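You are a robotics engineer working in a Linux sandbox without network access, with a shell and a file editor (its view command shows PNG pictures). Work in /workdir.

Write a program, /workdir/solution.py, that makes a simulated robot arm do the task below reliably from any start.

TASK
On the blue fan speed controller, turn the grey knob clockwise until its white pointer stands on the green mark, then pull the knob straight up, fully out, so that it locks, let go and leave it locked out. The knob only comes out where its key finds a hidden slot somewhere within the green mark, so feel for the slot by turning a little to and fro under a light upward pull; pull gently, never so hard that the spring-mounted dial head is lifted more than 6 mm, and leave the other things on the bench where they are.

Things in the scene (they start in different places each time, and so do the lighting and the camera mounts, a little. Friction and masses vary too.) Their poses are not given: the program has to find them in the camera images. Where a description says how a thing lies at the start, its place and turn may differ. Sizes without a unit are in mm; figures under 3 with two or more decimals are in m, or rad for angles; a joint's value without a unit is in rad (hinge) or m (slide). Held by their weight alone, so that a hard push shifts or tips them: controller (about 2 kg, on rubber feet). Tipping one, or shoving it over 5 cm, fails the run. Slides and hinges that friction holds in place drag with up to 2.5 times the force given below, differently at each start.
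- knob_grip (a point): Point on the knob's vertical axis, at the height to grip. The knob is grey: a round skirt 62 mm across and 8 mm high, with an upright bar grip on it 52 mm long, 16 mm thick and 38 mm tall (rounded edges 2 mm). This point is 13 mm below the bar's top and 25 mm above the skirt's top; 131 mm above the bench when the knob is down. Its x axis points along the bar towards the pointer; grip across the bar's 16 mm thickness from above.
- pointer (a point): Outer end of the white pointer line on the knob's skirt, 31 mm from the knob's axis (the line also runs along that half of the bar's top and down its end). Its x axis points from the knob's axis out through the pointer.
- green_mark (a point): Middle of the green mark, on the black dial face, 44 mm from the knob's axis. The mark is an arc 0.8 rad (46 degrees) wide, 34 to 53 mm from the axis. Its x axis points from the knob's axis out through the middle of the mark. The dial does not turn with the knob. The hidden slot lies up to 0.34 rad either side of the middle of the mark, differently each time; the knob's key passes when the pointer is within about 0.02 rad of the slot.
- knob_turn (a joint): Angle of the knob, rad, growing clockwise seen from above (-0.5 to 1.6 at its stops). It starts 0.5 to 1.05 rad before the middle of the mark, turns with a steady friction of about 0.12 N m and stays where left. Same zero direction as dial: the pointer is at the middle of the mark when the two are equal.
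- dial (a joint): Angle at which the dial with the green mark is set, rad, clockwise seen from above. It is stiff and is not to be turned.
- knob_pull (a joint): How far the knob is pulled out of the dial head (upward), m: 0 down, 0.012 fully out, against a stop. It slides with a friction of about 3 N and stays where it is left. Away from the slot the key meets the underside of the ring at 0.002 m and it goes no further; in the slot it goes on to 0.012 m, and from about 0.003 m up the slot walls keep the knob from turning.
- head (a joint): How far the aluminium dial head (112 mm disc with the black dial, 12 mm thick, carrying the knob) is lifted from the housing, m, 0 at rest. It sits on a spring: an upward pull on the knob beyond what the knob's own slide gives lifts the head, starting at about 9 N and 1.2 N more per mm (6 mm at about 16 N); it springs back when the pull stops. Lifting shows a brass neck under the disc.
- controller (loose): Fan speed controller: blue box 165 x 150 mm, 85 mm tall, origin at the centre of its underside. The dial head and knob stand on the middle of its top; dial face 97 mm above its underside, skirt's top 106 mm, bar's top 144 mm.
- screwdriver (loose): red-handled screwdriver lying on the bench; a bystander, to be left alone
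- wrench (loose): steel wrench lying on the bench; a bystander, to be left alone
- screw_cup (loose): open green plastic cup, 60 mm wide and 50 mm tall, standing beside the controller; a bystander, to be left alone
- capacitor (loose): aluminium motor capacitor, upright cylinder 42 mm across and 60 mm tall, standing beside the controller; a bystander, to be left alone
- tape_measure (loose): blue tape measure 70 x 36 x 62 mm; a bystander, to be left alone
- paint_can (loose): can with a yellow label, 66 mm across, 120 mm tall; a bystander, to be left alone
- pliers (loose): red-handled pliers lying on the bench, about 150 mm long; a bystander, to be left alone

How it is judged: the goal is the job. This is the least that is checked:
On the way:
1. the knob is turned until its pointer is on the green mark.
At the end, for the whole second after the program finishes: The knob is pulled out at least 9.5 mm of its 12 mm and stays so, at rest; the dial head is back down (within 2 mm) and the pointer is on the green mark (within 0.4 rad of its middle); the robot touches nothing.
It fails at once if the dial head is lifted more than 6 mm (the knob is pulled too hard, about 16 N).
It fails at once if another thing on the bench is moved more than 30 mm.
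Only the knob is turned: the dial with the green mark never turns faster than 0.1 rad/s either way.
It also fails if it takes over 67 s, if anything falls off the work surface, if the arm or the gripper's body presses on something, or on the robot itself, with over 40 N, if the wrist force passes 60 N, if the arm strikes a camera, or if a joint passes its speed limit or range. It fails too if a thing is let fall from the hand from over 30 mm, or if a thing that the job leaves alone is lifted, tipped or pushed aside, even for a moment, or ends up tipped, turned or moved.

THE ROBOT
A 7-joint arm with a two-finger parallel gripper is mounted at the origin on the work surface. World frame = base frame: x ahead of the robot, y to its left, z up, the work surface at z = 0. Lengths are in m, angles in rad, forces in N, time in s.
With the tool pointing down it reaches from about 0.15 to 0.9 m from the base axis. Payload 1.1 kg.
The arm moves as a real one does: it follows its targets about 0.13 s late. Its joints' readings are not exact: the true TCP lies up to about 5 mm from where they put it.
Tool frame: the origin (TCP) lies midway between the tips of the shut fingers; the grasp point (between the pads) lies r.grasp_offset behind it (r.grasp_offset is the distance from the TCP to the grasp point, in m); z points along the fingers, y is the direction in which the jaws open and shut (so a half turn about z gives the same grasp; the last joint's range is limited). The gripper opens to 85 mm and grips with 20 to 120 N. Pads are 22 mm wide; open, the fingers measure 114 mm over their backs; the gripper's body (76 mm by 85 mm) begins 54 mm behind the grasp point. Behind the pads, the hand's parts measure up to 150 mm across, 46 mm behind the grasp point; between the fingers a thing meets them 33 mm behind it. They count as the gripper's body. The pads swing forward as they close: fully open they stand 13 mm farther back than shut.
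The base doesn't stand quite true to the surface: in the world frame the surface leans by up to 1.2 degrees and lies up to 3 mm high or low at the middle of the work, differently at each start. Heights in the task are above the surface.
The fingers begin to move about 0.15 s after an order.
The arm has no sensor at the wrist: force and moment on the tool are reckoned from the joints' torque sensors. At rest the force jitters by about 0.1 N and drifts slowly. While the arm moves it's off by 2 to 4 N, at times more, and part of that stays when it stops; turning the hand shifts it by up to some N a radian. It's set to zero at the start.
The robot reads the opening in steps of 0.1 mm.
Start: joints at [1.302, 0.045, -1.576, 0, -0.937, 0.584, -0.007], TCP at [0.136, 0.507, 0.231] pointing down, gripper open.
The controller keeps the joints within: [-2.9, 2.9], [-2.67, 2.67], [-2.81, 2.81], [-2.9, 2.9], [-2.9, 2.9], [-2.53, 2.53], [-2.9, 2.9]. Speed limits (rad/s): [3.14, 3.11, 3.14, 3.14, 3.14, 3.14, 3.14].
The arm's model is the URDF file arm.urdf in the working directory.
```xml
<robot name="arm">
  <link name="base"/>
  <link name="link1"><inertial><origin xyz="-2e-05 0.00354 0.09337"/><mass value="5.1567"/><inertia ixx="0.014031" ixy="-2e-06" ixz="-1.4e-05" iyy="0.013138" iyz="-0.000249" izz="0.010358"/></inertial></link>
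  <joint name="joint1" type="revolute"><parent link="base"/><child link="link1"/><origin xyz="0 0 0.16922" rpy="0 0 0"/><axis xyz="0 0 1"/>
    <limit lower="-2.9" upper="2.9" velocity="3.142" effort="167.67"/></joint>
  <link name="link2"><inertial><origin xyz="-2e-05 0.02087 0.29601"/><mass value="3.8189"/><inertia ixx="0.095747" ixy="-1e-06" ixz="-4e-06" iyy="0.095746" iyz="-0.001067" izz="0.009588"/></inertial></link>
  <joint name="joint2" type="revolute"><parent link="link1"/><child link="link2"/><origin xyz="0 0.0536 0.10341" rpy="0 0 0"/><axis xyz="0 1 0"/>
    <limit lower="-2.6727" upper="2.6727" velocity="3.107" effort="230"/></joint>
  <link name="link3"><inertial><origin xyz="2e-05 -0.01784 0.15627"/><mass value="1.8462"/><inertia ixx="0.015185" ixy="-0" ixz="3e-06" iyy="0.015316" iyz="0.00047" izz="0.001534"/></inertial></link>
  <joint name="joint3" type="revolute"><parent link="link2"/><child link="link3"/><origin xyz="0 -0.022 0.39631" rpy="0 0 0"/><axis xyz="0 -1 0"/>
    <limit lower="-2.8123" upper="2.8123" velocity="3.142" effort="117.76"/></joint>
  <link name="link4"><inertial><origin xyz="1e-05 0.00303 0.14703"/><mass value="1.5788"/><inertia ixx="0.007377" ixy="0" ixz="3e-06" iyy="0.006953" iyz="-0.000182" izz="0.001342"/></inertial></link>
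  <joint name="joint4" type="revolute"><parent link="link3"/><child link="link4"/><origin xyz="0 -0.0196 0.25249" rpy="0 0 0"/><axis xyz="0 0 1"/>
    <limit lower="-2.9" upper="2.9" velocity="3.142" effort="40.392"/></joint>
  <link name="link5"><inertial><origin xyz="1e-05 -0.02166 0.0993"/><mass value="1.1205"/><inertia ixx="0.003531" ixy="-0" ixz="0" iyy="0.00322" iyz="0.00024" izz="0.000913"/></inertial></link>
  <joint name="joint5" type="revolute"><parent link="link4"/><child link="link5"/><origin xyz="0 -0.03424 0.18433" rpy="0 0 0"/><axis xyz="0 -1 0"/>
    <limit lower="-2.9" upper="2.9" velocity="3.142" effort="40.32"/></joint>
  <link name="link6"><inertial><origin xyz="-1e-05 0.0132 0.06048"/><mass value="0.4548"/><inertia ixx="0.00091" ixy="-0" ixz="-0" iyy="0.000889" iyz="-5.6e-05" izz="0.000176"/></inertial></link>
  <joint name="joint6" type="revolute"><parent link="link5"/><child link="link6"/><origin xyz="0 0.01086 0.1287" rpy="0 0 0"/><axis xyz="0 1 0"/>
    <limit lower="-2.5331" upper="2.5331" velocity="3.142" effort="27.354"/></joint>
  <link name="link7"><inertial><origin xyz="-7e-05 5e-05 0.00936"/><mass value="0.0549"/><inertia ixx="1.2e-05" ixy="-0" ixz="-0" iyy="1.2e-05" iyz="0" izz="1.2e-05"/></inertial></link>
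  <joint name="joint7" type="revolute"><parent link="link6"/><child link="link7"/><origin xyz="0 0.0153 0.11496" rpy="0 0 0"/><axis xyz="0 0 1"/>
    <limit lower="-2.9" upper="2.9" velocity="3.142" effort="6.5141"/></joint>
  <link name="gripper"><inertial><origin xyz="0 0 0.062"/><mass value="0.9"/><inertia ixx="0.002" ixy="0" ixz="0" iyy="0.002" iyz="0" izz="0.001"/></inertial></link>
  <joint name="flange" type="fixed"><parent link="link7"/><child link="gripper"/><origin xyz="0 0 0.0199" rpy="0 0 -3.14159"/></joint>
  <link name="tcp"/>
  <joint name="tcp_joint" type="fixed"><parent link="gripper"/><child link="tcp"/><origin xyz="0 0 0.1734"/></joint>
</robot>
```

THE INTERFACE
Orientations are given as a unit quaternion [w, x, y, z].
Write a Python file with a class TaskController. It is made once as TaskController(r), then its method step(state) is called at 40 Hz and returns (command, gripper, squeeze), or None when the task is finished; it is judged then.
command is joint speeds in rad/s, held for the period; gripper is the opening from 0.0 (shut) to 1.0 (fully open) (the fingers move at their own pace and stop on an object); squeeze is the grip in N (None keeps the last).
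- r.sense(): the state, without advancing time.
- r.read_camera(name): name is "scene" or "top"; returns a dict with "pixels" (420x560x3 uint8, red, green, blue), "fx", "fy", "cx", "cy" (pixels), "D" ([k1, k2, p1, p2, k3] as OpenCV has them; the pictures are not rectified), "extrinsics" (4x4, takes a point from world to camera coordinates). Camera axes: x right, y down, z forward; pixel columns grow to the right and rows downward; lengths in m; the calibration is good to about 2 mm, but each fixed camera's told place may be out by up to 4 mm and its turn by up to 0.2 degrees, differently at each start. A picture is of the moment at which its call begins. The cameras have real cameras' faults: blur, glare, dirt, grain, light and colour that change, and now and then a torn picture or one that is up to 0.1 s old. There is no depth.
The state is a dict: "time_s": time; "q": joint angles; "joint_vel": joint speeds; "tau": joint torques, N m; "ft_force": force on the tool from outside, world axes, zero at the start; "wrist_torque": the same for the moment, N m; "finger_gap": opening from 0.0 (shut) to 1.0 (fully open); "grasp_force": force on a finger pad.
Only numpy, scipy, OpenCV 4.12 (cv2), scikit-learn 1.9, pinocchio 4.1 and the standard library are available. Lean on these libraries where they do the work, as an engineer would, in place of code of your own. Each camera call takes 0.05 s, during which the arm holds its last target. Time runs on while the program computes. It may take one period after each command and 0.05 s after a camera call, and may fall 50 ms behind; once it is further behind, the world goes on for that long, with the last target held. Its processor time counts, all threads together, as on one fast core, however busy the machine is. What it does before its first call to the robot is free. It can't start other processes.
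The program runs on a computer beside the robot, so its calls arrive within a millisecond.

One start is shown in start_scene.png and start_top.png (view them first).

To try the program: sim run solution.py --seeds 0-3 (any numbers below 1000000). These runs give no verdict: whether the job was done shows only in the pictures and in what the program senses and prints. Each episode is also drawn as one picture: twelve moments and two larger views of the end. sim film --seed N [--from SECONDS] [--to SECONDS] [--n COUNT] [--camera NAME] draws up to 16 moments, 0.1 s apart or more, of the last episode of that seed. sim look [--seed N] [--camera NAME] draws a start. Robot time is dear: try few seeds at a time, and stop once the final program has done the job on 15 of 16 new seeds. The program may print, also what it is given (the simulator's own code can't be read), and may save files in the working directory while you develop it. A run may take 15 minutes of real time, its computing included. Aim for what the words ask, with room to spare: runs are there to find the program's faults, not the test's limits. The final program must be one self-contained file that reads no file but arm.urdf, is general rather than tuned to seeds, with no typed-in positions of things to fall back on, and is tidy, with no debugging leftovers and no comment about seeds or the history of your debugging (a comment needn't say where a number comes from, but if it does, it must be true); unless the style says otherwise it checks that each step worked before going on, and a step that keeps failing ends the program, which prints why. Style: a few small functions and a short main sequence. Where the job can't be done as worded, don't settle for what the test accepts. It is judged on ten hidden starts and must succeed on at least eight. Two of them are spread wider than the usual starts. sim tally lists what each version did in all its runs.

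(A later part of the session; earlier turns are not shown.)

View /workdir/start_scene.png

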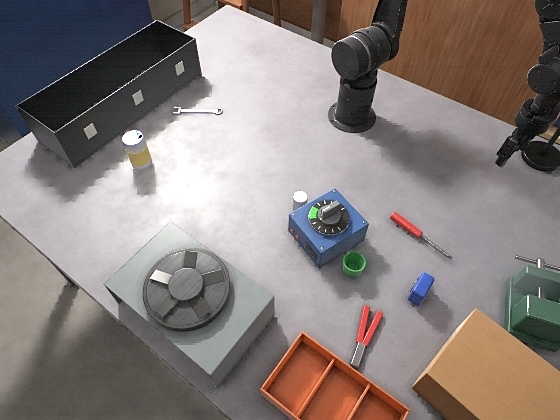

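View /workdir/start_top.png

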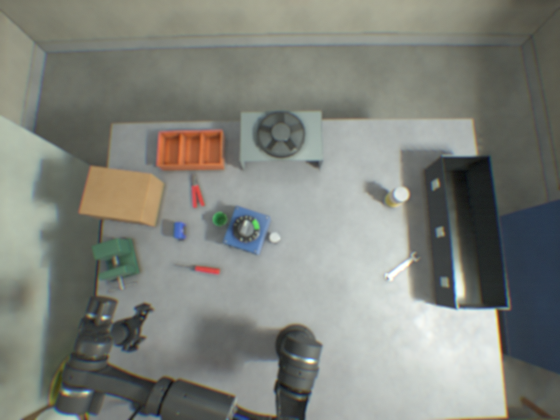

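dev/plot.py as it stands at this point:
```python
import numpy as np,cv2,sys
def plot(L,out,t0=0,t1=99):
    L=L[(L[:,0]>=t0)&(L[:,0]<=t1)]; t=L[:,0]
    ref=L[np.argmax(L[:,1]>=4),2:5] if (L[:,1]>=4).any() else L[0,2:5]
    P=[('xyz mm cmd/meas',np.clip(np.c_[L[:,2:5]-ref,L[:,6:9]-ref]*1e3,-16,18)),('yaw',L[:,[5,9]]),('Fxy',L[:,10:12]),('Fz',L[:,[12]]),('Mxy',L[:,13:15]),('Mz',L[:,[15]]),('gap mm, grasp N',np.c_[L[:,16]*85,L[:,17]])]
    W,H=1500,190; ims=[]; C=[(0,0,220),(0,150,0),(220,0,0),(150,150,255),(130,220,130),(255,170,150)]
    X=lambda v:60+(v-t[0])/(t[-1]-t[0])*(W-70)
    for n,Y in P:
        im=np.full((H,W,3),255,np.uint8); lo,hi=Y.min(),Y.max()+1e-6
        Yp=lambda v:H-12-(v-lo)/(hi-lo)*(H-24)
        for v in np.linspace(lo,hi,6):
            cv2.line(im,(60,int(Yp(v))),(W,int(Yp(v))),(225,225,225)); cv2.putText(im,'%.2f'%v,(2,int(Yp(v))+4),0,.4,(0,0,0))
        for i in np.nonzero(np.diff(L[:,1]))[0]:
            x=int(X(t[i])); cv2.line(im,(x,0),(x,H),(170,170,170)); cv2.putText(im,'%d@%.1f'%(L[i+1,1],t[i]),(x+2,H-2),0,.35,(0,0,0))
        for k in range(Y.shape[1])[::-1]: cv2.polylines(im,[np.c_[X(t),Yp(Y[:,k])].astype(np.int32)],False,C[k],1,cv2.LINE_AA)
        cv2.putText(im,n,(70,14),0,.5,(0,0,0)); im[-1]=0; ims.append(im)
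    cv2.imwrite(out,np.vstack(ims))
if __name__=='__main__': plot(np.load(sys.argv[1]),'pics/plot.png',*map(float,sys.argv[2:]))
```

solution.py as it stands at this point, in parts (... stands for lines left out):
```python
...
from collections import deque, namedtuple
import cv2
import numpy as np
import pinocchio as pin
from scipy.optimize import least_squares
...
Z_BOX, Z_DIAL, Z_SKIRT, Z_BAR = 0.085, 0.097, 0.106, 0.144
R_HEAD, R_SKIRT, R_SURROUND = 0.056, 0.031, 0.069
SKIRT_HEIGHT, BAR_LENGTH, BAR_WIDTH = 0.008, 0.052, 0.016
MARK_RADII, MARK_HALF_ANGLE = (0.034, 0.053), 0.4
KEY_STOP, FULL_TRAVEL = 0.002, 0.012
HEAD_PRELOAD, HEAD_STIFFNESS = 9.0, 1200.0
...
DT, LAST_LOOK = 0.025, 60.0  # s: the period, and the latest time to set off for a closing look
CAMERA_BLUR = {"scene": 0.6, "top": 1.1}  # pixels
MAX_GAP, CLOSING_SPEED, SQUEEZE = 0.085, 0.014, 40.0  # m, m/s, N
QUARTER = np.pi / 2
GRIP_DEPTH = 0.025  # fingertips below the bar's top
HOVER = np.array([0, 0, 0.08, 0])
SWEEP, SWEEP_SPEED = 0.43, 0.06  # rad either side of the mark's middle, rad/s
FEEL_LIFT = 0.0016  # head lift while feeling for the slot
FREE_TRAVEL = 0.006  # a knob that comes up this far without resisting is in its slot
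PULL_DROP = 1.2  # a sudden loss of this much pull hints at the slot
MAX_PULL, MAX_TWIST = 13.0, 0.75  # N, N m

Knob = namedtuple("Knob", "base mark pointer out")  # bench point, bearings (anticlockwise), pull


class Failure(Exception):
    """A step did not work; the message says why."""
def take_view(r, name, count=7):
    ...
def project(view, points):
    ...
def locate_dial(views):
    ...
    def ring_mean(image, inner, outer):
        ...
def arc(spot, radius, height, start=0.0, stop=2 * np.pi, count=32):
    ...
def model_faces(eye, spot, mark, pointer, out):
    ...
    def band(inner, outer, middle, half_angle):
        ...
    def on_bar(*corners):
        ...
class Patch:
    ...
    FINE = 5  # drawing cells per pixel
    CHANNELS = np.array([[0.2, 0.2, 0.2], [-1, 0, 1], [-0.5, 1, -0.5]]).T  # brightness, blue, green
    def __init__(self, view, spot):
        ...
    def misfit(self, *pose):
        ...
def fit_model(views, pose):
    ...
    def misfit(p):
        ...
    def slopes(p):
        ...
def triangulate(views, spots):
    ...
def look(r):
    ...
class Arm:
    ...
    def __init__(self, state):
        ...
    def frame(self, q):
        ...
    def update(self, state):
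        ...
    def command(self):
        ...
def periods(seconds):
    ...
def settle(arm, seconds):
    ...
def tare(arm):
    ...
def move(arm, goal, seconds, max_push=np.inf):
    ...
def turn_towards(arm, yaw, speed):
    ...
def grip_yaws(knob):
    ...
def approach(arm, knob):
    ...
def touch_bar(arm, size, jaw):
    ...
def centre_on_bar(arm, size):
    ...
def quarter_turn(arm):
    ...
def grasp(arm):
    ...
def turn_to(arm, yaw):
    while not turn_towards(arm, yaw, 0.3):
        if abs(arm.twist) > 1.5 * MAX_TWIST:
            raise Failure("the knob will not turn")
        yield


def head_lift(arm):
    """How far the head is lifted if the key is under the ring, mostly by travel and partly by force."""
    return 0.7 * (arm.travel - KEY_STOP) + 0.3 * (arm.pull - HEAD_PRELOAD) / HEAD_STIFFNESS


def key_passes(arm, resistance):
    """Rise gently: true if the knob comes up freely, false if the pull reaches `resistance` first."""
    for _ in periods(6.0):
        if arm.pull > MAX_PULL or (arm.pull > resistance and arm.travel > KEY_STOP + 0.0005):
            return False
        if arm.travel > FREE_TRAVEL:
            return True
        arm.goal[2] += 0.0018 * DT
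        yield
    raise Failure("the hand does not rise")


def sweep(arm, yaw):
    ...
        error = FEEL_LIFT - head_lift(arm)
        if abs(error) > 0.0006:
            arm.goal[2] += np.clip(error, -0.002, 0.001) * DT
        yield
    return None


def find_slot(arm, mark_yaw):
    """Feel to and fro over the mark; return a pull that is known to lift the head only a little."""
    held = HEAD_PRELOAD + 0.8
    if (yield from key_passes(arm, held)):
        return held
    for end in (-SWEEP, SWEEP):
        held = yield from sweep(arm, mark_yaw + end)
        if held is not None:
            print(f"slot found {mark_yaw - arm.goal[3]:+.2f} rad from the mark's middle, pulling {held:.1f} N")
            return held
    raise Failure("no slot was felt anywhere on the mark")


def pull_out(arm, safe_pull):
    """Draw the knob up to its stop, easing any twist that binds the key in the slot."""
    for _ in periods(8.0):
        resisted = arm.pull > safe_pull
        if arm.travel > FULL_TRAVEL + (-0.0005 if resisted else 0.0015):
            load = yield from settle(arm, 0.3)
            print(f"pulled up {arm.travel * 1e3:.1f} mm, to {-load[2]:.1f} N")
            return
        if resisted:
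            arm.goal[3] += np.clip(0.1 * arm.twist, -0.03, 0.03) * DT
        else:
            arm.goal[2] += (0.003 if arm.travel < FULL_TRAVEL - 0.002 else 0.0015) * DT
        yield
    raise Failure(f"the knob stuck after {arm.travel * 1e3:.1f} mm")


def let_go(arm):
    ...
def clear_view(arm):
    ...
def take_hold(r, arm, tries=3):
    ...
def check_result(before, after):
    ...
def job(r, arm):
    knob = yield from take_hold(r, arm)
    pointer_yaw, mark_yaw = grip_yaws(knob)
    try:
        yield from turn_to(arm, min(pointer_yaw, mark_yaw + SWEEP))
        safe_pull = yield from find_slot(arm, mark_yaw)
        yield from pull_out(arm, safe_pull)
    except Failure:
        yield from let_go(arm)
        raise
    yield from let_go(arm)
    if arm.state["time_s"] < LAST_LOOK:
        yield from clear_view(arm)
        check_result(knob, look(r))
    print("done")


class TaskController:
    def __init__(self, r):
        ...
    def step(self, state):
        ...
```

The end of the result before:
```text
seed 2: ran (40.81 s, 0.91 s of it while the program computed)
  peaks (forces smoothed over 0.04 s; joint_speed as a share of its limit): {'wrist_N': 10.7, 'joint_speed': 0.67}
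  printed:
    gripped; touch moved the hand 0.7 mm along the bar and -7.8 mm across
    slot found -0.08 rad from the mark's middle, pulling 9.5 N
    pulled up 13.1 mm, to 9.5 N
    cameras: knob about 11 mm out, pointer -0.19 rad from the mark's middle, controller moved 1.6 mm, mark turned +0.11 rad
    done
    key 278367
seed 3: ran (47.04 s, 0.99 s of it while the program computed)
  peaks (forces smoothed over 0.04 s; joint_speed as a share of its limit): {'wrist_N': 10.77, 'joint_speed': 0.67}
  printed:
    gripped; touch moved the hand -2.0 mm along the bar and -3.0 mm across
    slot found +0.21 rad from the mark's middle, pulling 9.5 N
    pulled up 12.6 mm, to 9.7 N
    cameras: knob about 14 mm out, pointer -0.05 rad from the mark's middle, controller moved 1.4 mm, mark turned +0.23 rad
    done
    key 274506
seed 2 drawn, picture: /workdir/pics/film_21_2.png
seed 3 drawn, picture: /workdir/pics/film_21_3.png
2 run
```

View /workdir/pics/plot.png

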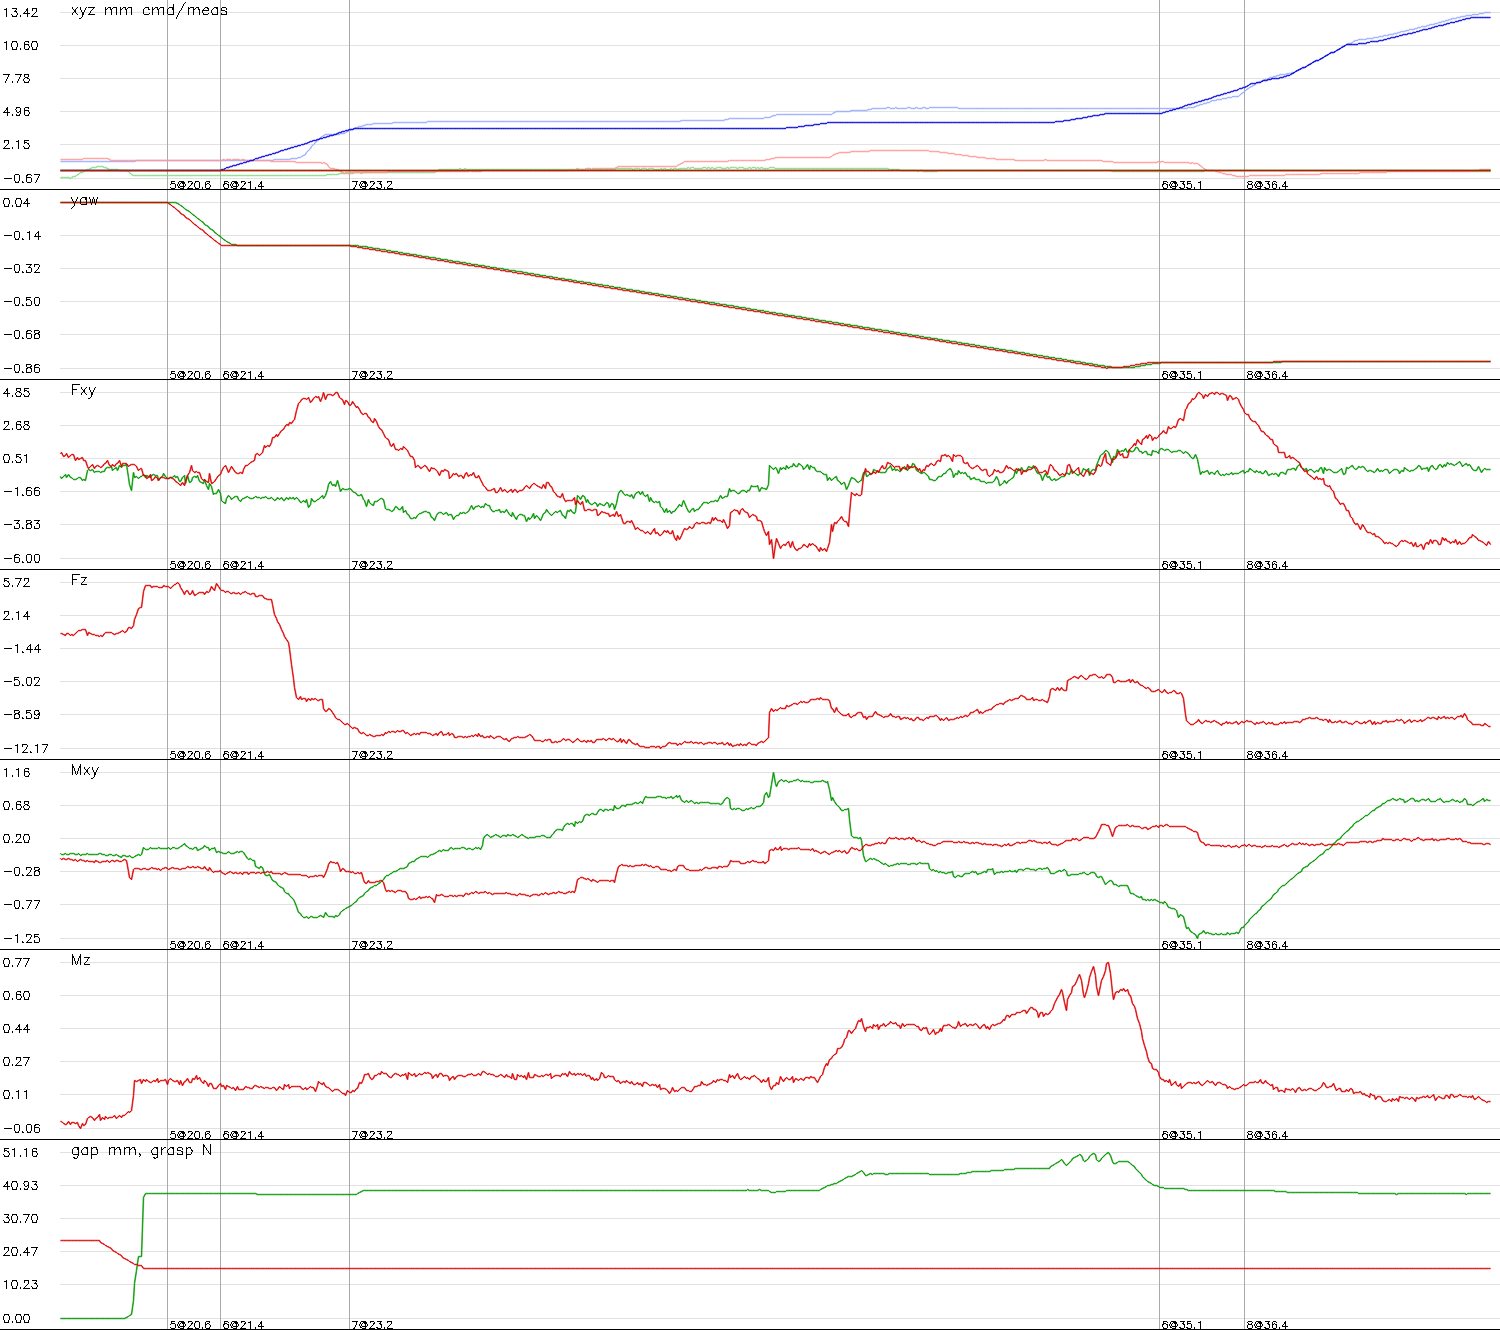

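```bash
cd /workdir; python - <<'E'
s=open('solution.py').read()
def rep(a,b):
    global s
    assert s.count(a)==1,a
    s=s.replace(a,b)
def between(a,b,new):
    global s
    i=s.index(a); j=s.index(b,i); s=s[:i]+new+s[j:]
between('def sweep','def find_slot','''def keep_head_lifted(arm):
    error = FEEL_LIFT - head_lift(arm)
    if abs(error) > 0.0006:
        arm.goal[2] += np.clip(error, -0.002, 0.001) * DT


def sweep(arm, yaw):
    """Turn slowly with the head just lifted. If the key finds the slot, return the pull that was held."""
    sense, recent = np.sign(yaw - arm.goal[3]), deque(maxlen=len(periods(1.0)))
    while not turn_towards(arm, yaw, SWEEP_SPEED):
        if abs(arm.twist) > MAX_TWIST:
            raise Failure("the knob will neither turn nor come up")
        recent.append((arm.pull, arm.twist))
        pull, twist = np.median(recent, axis=0)
        at_wall = len(recent) == recent.maxlen and sense * (twist - arm.twist) > TWIST_RISE
        if at_wall:
            yield from move(arm, arm.goal - [0, 0, 0, sense * 0.02], 0.5)
        if at_wall or pull - arm.pull > PULL_DROP:
            held = max(pull, HEAD_PRELOAD + 1.0)
            if (yield from key_passes(arm, held + 0.5)):
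                return held
            recent.clear()
        keep_head_lifted(arm)
        yield
    return None


''')
rep("PULL_DROP = 1.2  # a sudden loss of this much pull hints at the slot","PULL_DROP, TWIST_RISE = 1.2, 0.16  # N, N m: sudden changes that hint at the slot and at its wall")
rep("13.0, 0.75","13.0, 1.0"); rep("1.5 * MAX_TWIST","MAX_TWIST")
open('solution.py','w').write(s)
E
(sed 's/^PULL_DROP, TWIST_RISE = 1.2/PULL_DROP, TWIST_RISE = 99/' solution.py; cat dev/tail.py) > dev/nodrop.py; sim run dev/nodrop.py --seeds 2-3
# start the search past the slot, so that the return sweep has to find it
(sed 's/min(pointer_yaw, mark_yaw + SWEEP)/mark_yaw - 0.2/' solution.py; cat dev/tail.py) > dev/back.py; sim run dev/back.py --seeds 3;  python dev/plot.py data/log_274506.npy 19 50
```

View /workdir/pics/plot.png

```text
seed 2: ran (38.03 s, 0.95 s of it while the program computed)
  peaks (forces smoothed over 0.04 s; joint_speed as a share of its limit): {'wrist_N': 10.7, 'joint_speed': 0.67}
  printed:
    gripped; touch moved the hand 0.7 mm along the bar and -7.8 mm across
    slot found -0.20 rad from the mark's middle, pulling 10.0 N
    pulled up 13.4 mm, to 10.3 N
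    cameras: knob about 12 mm out, pointer -0.22 rad from the mark's middle, controller moved 1.1 mm, mark turned +0.01 rad
    done
    key 278367
seed 3: ran (42.25 s, 0.88 s of it while the program computed)
  peaks (forces smoothed over 0.04 s; joint_speed as a share of its limit): {'wrist_N': 10.77, 'joint_speed': 0.67}
  printed:
    gripped; touch moved the hand -2.0 mm along the bar and -3.0 mm across
    slot found -0.02 rad from the mark's middle, pulling 10.0 N
    pulled up 12.3 mm, to 10.5 N
    cameras: knob about 13 mm out, pointer +0.00 rad from the mark's middle, controller moved 1.2 mm, mark turned +0.01 rad
    done
    key 274506
seed 2 drawn, picture: /workdir/pics/film_23_2.png
seed 3 drawn, picture: /workdir/pics/film_23_3.png
2 run
seed 3: ran (62.22 s, 0.94 s of it while the program computed)
  peaks (forces smoothed over 0.04 s; joint_speed as a share of its limit): {'wrist_N': 13.11, 'joint_speed': 0.67}
  printed:
    gripped; touch moved the hand -2.0 mm along the bar and -3.0 mm across
    slot found -0.21 rad from the mark's middle, pulling 13.6 N
    pulled up 13.8 mm, to 11.9 N
    cameras: knob about 12 mm out, pointer -0.00 rad from the mark's middle, controller moved 1.2 mm, mark turned -0.17 rad
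    done
    key 274506
seed 3 drawn, picture: /workdir/pics/film_24_3.png
1 run
```

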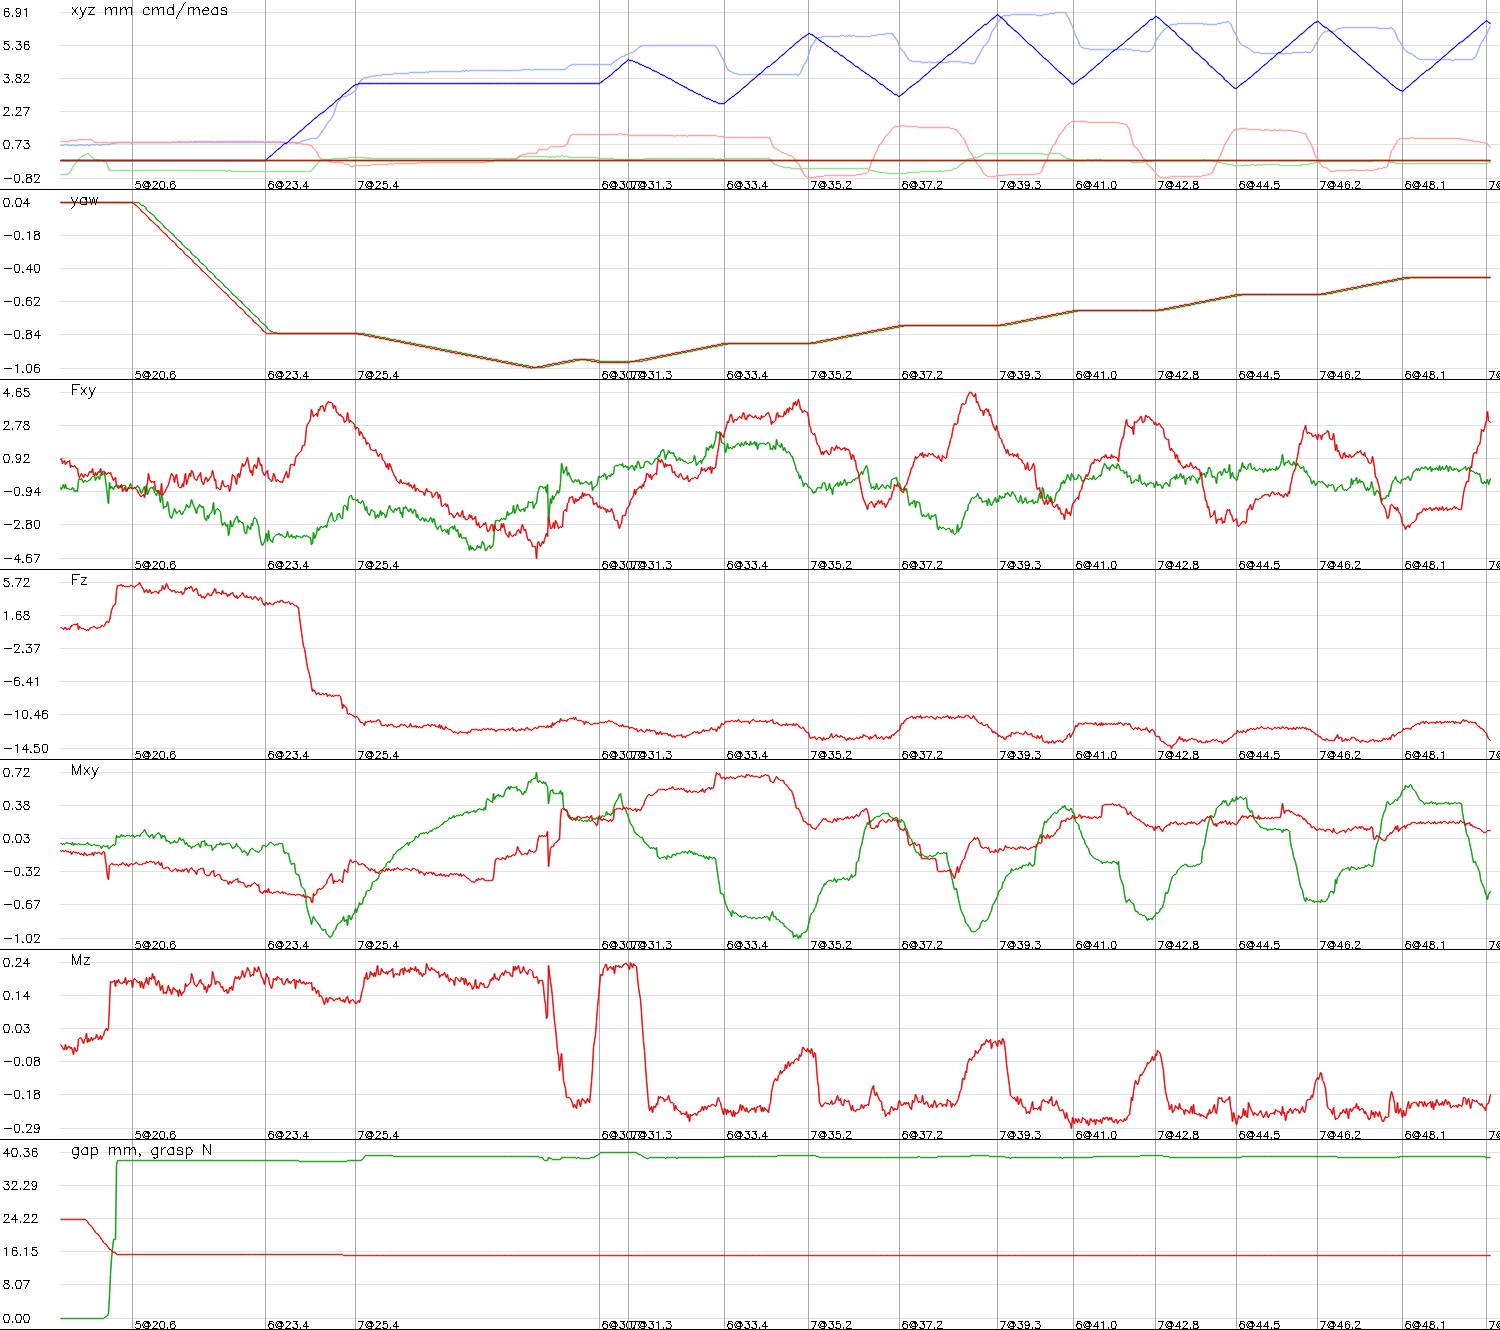

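```bash
cd /workdir; cat > dev/ba.py <<'E'
"""before/after: box turn and shift, from the blue outline; crops"""
import sys,pickle
sys.path.insert(0,'.')
from solution import *
from scipy.optimize import minimize
class R:
    def __init__(s,d): s.d=iter(d)
    def read_camera(s,n): return next(s.d)[1]
def analyse(k):
    S=pickle.load(open(f'data/s_{k}.pkl','rb'))
    a,b=take_view(R(S[:7]),'scene'),take_view(R(S[-14:-7]),'scene'); kn=look(R(S[:14]))
    g=np.arange(-.13,.13,.0015); X,Y=np.meshgrid(g,g); m=np.hypot(X,Y)>.075
    def blue(v):
        p=v['pixels']/np.median(v['pixels'],(0,1)); return cv2.GaussianBlur(np.clip(((p[...,2]-p[...,0])/(p.sum(-1)+.2)-.02)/.15,0,1).astype(np.float32),(0,0),1)
    def flat(v,B,t,dx,dy):
        c,s=np.cos(t),np.sin(t)
        P=np.dstack([kn.base[0]+dx+c*X-s*Y,kn.base[1]+dy+s*X+c*Y,X*0+.075])
        return cv2.remap(B,project(v,P).astype(np.float32),None,cv2.INTER_LINEAR)[m]
    A=flat(a,blue(a),0,0,0); B=blue(b)
    f=least_squares(lambda p:flat(b,B,p[0]-1,p[1]-.1,p[2]-.1)-A,[1,.1,.1],diff_step=.005,x_scale=[1,.1,.1])
    u=project(a,kn.base+[0,0,.08]).round().astype(int)
    crop=lambda v:cv2.resize(v['pixels'][u[1]-55:u[1]+55,u[0]-70:u[0]+70],None,fx=2.8,fy=2.8,interpolation=cv2.INTER_CUBIC)
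    return -(f.x[0]-1),np.hypot(*(f.x[1:]-.1))*1e3,np.vstack([crop(a),crop(b)]),a,b
if __name__=='__main__':
    ims=[]
    for k in sys.argv[1:]:
        t,d,im,a,b=analyse(k); L=np.load(f'data/log_{k}.npy'); sw=L[L[:,1]==7]
        print(k,'box turned %+.3f cw, moved %.1f mm'%(t,d),'| sweep twist %.2f pull med %.1f max %.1f travel med %.1f max %.1f | end travel %.1f | probes %d'%(np.median(sw[:,15]),-np.median(sw[:,12]),-sw[:,12].min(),np.median(sw[:,25])*1e3,sw[:,25].max()*1e3,L[L[:,1]==8,25].max()*1e3,(np.diff((L[:,1]==6)*1)==1).sum()))
        ims.append(im)
    while len(ims)%4: ims.append(ims[0]*0)
    cv2.imwrite('pics/ba.png',np.vstack([np.hstack(ims[i:i+4]) for i in range(0,len(ims),4)])[...,::-1].clip(0,255).astype(np.uint8))
E
python dev/ba.py 274506 278367 237536 258337
```

View /workdir/pics/ba.png

```text
274506 box turned -0.129 cw, moved 2.3 mm | sweep twist -0.20 pull med 12.8 max 14.5 travel med 4.7 max 6.1 | end travel 13.7 | probes 8
278367 box turned +0.003 cw, moved 1.0 mm | sweep twist 0.22 pull med 9.7 max 11.3 travel med 3.6 max 5.2 | end travel 13.4 | probes 2
237536 box turned +0.004 cw, moved 1.4 mm | sweep twist 0.30 pull med 11.1 max 12.1 travel med 3.6 max 3.7 | end travel 13.6 | probes 2
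258337 box turned +0.012 cw, moved 1.0 mm | sweep twist 0.19 pull med 10.8 max 11.8 travel med 3.7 max 4.0 | end travel 13.7 | probes 2
```

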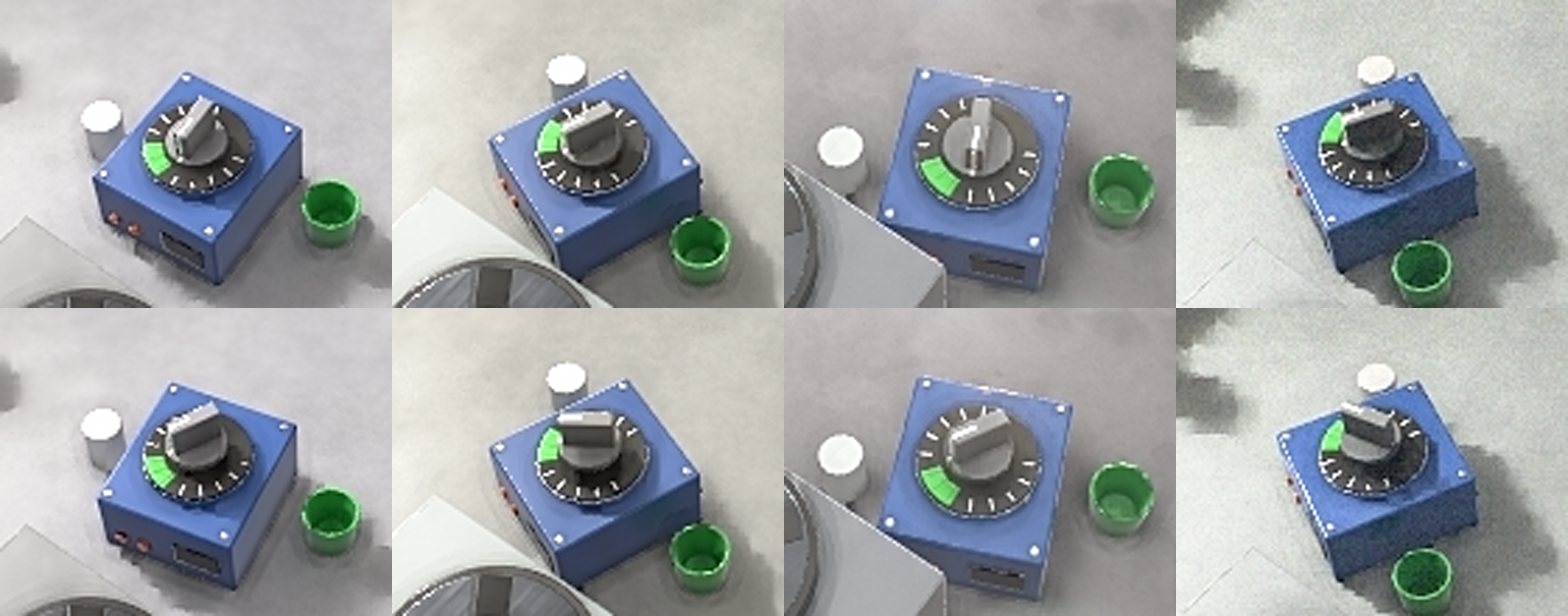

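```bash
cd /workdir; python - <<'E'
s=open('solution.py').read()
def rep(a,b):
    global s
    assert s.count(a)==1,a
    s=s.replace(a,b)
def between(a,b,new):
    global s
    i=s.index(a); j=s.index(b,i); s=s[:i]+new+s[j:]
between('def head_lift','def key_passes','')
between('def keep_head_lifted','def pull_out','''def keep_head_lifted(arm):
    """Hold the head just off its seat; its lift is judged mostly by travel and partly by force."""
    lift = 0.7 * (arm.travel - KEY_STOP) + 0.3 * (arm.pull - HEAD_PRELOAD) / HEAD_STIFFNESS
    arm.goal[2] += np.clip(2 * (np.clip(lift, *FEEL_LIFT) - lift), -0.002, 0.001) * DT


def sweep(arm, yaw):
    """Turn slowly under a light pull. If the key finds the slot, return the pull that was held."""
    sense, recent = np.sign(yaw - arm.goal[3]), deque(maxlen=len(periods(1.0)))
    while not turn_towards(arm, yaw, SWEEP_SPEED):
        if abs(arm.twist) > MAX_TWIST:
            raise Failure("the knob will neither turn nor come up")
        recent.append((arm.pull, arm.travel, arm.twist))
        pull, travel, twist = np.median(recent, axis=0)
        dropped = pull + HEAD_STIFFNESS * (arm.travel - travel) - arm.pull > PULL_DROP
        at_wall = len(recent) == recent.maxlen and sense * (twist - arm.twist) > TWIST_RISE
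        if at_wall:
            yield from move(arm, arm.goal - [0, 0, 0, sense * 0.015], 0.5)
        if dropped or at_wall:
            if (yield from key_passes(arm, max(pull - 0.8, FEEL_PULL))):
                return pull
            recent.clear()
        keep_head_lifted(arm)
        yield
    return None


def find_slot(arm, mark_yaw):
    """Feel to and fro over the mark; return the pull at which the slot was found."""
    if (yield from key_passes(arm, FEEL_PULL)):
        return FEEL_PULL
    for end in (-SWEEP, SWEEP):
        pull = yield from sweep(arm, mark_yaw + end)
        if pull is not None:
            print(f"slot found {mark_yaw - arm.goal[3]:+.2f} rad from the mark's middle, pulling {pull:.1f} N")
            return pull
    raise Failure("no slot was felt anywhere on the mark")


''')
rep("FEEL_LIFT = 0.0016  # head lift while feeling for the slot","FEEL_PULL, FEEL_LIFT = 9.3, (0.0005, 0.0024)  # least pull, and range of head lift, while feeling")
rep("def pull_out(arm, safe_pull):","def pull_out(arm, slot_pull):")
rep("resisted = arm.pull > safe_pull","resisted = arm.pull > np.clip(slot_pull, HEAD_PRELOAD + 1.5, MAX_PULL)")
rep("safe_pull = yield","slot_pull = yield"); rep("pull_out(arm, safe_pull)","pull_out(arm, slot_pull)")
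open('solution.py','w').write(s)
E
(sed 's/min(pointer_yaw, mark_yaw + SWEEP)/mark_yaw - 0.2/' solution.py; cat dev/tail.py) > dev/back.py; sim run dev/back.py --seeds 3;  python dev/plot.py data/log_274506.npy 19 50; python dev/ba.py 274506
cat solution.py dev/tail.py > dev/logged.py; sim run dev/logged.py --seeds 4-9 | tee data/out.txt; python dev/ba.py $(grep key data/out.txt | awk '{print $2}')
```

View /workdir/pics/plot.png

```text
seed 3: ran (50.22 s, 0.89 s of it while the program computed)
  peaks (forces smoothed over 0.04 s; joint_speed as a share of its limit): {'wrist_N': 11.18, 'joint_speed': 0.67}
  printed:
    gripped; touch moved the hand -2.0 mm along the bar and -3.0 mm across
    slot found -0.07 rad from the mark's middle, pulling 10.6 N
    pulled up 12.8 mm, to 10.7 N
    cameras: knob about 13 mm out, pointer -0.01 rad from the mark's middle, controller moved 1.2 mm, mark turned -0.01 rad
    done
    key 274506
seed 3 drawn, picture: /workdir/pics/film_25_3.png
1 run
274506 box turned -0.006 cw, moved 0.6 mm | sweep twist -0.19 pull med 11.6 max 12.7 travel med 3.4 max 3.6 | end travel 12.8 | probes 2
seed 4: ran (44.83 s, 0.68 s of it while the program computed)
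  peaks (forces smoothed over 0.04 s; joint_speed as a share of its limit): {'wrist_N': 11.4, 'joint_speed': 0.67}
  printed:
    gripped; touch moved the hand 5.2 mm along the bar and -0.9 mm across
    slot found +0.20 rad from the mark's middle, pulling 12.7 N
    pulled up 13.7 mm, to 13.1 N
    cameras: knob about 11 mm out, pointer +0.15 rad from the mark's middle, controller moved 0.7 mm, mark turned +0.00 rad
    done
    key 229196
seed 5: ran (41.81 s, 1.16 s of it while the program computed)
  peaks (forces smoothed over 0.04 s; joint_speed as a share of its limit): {'wrist_N': 10.72, 'joint_speed': 0.67}
  printed:
    gripped; touch moved the hand 1.2 mm along the bar and -2.8 mm across
    slot found -0.09 rad from the mark's middle, pulling 10.3 N
    pulled up 13.6 mm, to 10.7 N
    cameras: knob about 13 mm out, pointer -0.10 rad from the mark's middle, controller moved 1.0 mm, mark turned +0.01 rad
    done
    key 286496
seed 6: ran (46.55 s, 0.88 s of it while the program computed)
  peaks (forces smoothed over 0.04 s; joint_speed as a share of its limit): {'wrist_N': 10.82, 'joint_speed': 0.67}
  printed:
    gripped; touch moved the hand 1.2 mm along the bar and -1.5 mm across
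    slot found +0.13 rad from the mark's middle, pulling 10.2 N
    pulled up 13.0 mm, to 10.6 N
    cameras: knob about 11 mm out, pointer +0.13 rad from the mark's middle, controller moved 0.7 mm, mark turned +0.02 rad
    done
    key 248042
seed 7: ran (38.15 s, 1.15 s of it while the program computed)
  peaks (forces smoothed over 0.04 s; joint_speed as a share of its limit): {'wrist_N': 11.0, 'joint_speed': 0.67}
  printed:
    gripped; touch moved the hand 4.5 mm along the bar and -2.3 mm across
    slot found -0.36 rad from the mark's middle, pulling 9.7 N
    pulled up 13.5 mm, to 10.7 N
    cameras: knob about 13 mm out, pointer -0.32 rad from the mark's middle, controller moved 0.1 mm, mark turned +0.01 rad
    done
    key 273049
seed 8: ran (44.11 s, 0.98 s of it while the program computed)
  peaks (forces smoothed over 0.04 s; joint_speed as a share of its limit): {'wrist_N': 12.15, 'joint_speed': 0.67}
  printed:
    gripped; touch moved the hand -1.8 mm along the bar and -1.7 mm across
    slot found -0.08 rad from the mark's middle, pulling 9.9 N
    pulled up 13.8 mm, to 9.7 N
    cameras: knob about 11 mm out, pointer +0.00 rad from the mark's middle, controller moved 1.4 mm, mark turned +0.01 rad
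    done
    key 259438
seed 9: ran (45.08 s, 0.96 s of it while the program computed)
  peaks (forces smoothed over 0.04 s; joint_speed as a share of its limit): {'wrist_N': 10.45, 'joint_speed': 0.67}
  printed:
    gripped; touch moved the hand -2.2 mm along the bar and -8.0 mm across
    slot found +0.15 rad from the mark's middle, pulling 10.4 N
    pulled up 12.5 mm, to 10.6 N
    cameras: knob about 11 mm out, pointer +0.15 rad from the mark's middle, controller moved 0.9 mm, mark turned +0.00 rad
    done
    key 268140
seed 4 drawn, picture: /workdir/pics/film_31_4.png
seed 5 drawn, picture: /workdir/pics/film_31_5.png
seed 6 drawn, picture: /workdir/pics/film_31_6.png
seed 7 drawn, picture: /workdir/pics/film_31_7.png
seed 8 drawn, picture: /workdir/pics/film_31_8.png
seed 9 drawn, picture: /workdir/pics/film_31_9.png
6 run
229196 box turned +0.005 cw, moved 0.6 mm | sweep twist 0.18 pull med 11.0 max 13.5 travel med 3.2 max 4.0 | end travel 13.6 | probes 3
286496 box turned +0.009 cw, moved 0.9 mm | sweep twist 0.19 pull med 10.7 max 11.6 travel med 3.9 max 3.9 | end travel 13.6 | probes 2
248042 box turned +0.015 cw, moved 1.1 mm | sweep twist 0.51 pull med 10.0 max 11.2 travel med 3.6 max 4.4 | end travel 13.0 | probes 3
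273049 box turned +0.004 cw, moved 0.2 mm | sweep twist 0.13 pull med 9.7 max 10.4 travel med 3.2 max 4.2 | end travel 13.5 | probes 3
259438 box turned +0.021 cw, moved 0.9 mm | sweep twist 0.07 pull med 10.9 max 11.7 travel med 5.0 max 5.1 | end travel 13.8 | probes 2
268140 box turned +0.008 cw, moved 1.2 mm | sweep twist 0.21 pull med 10.1 max 11.1 travel med 3.2 max 3.3 | end travel 12.5 | probes 2
```

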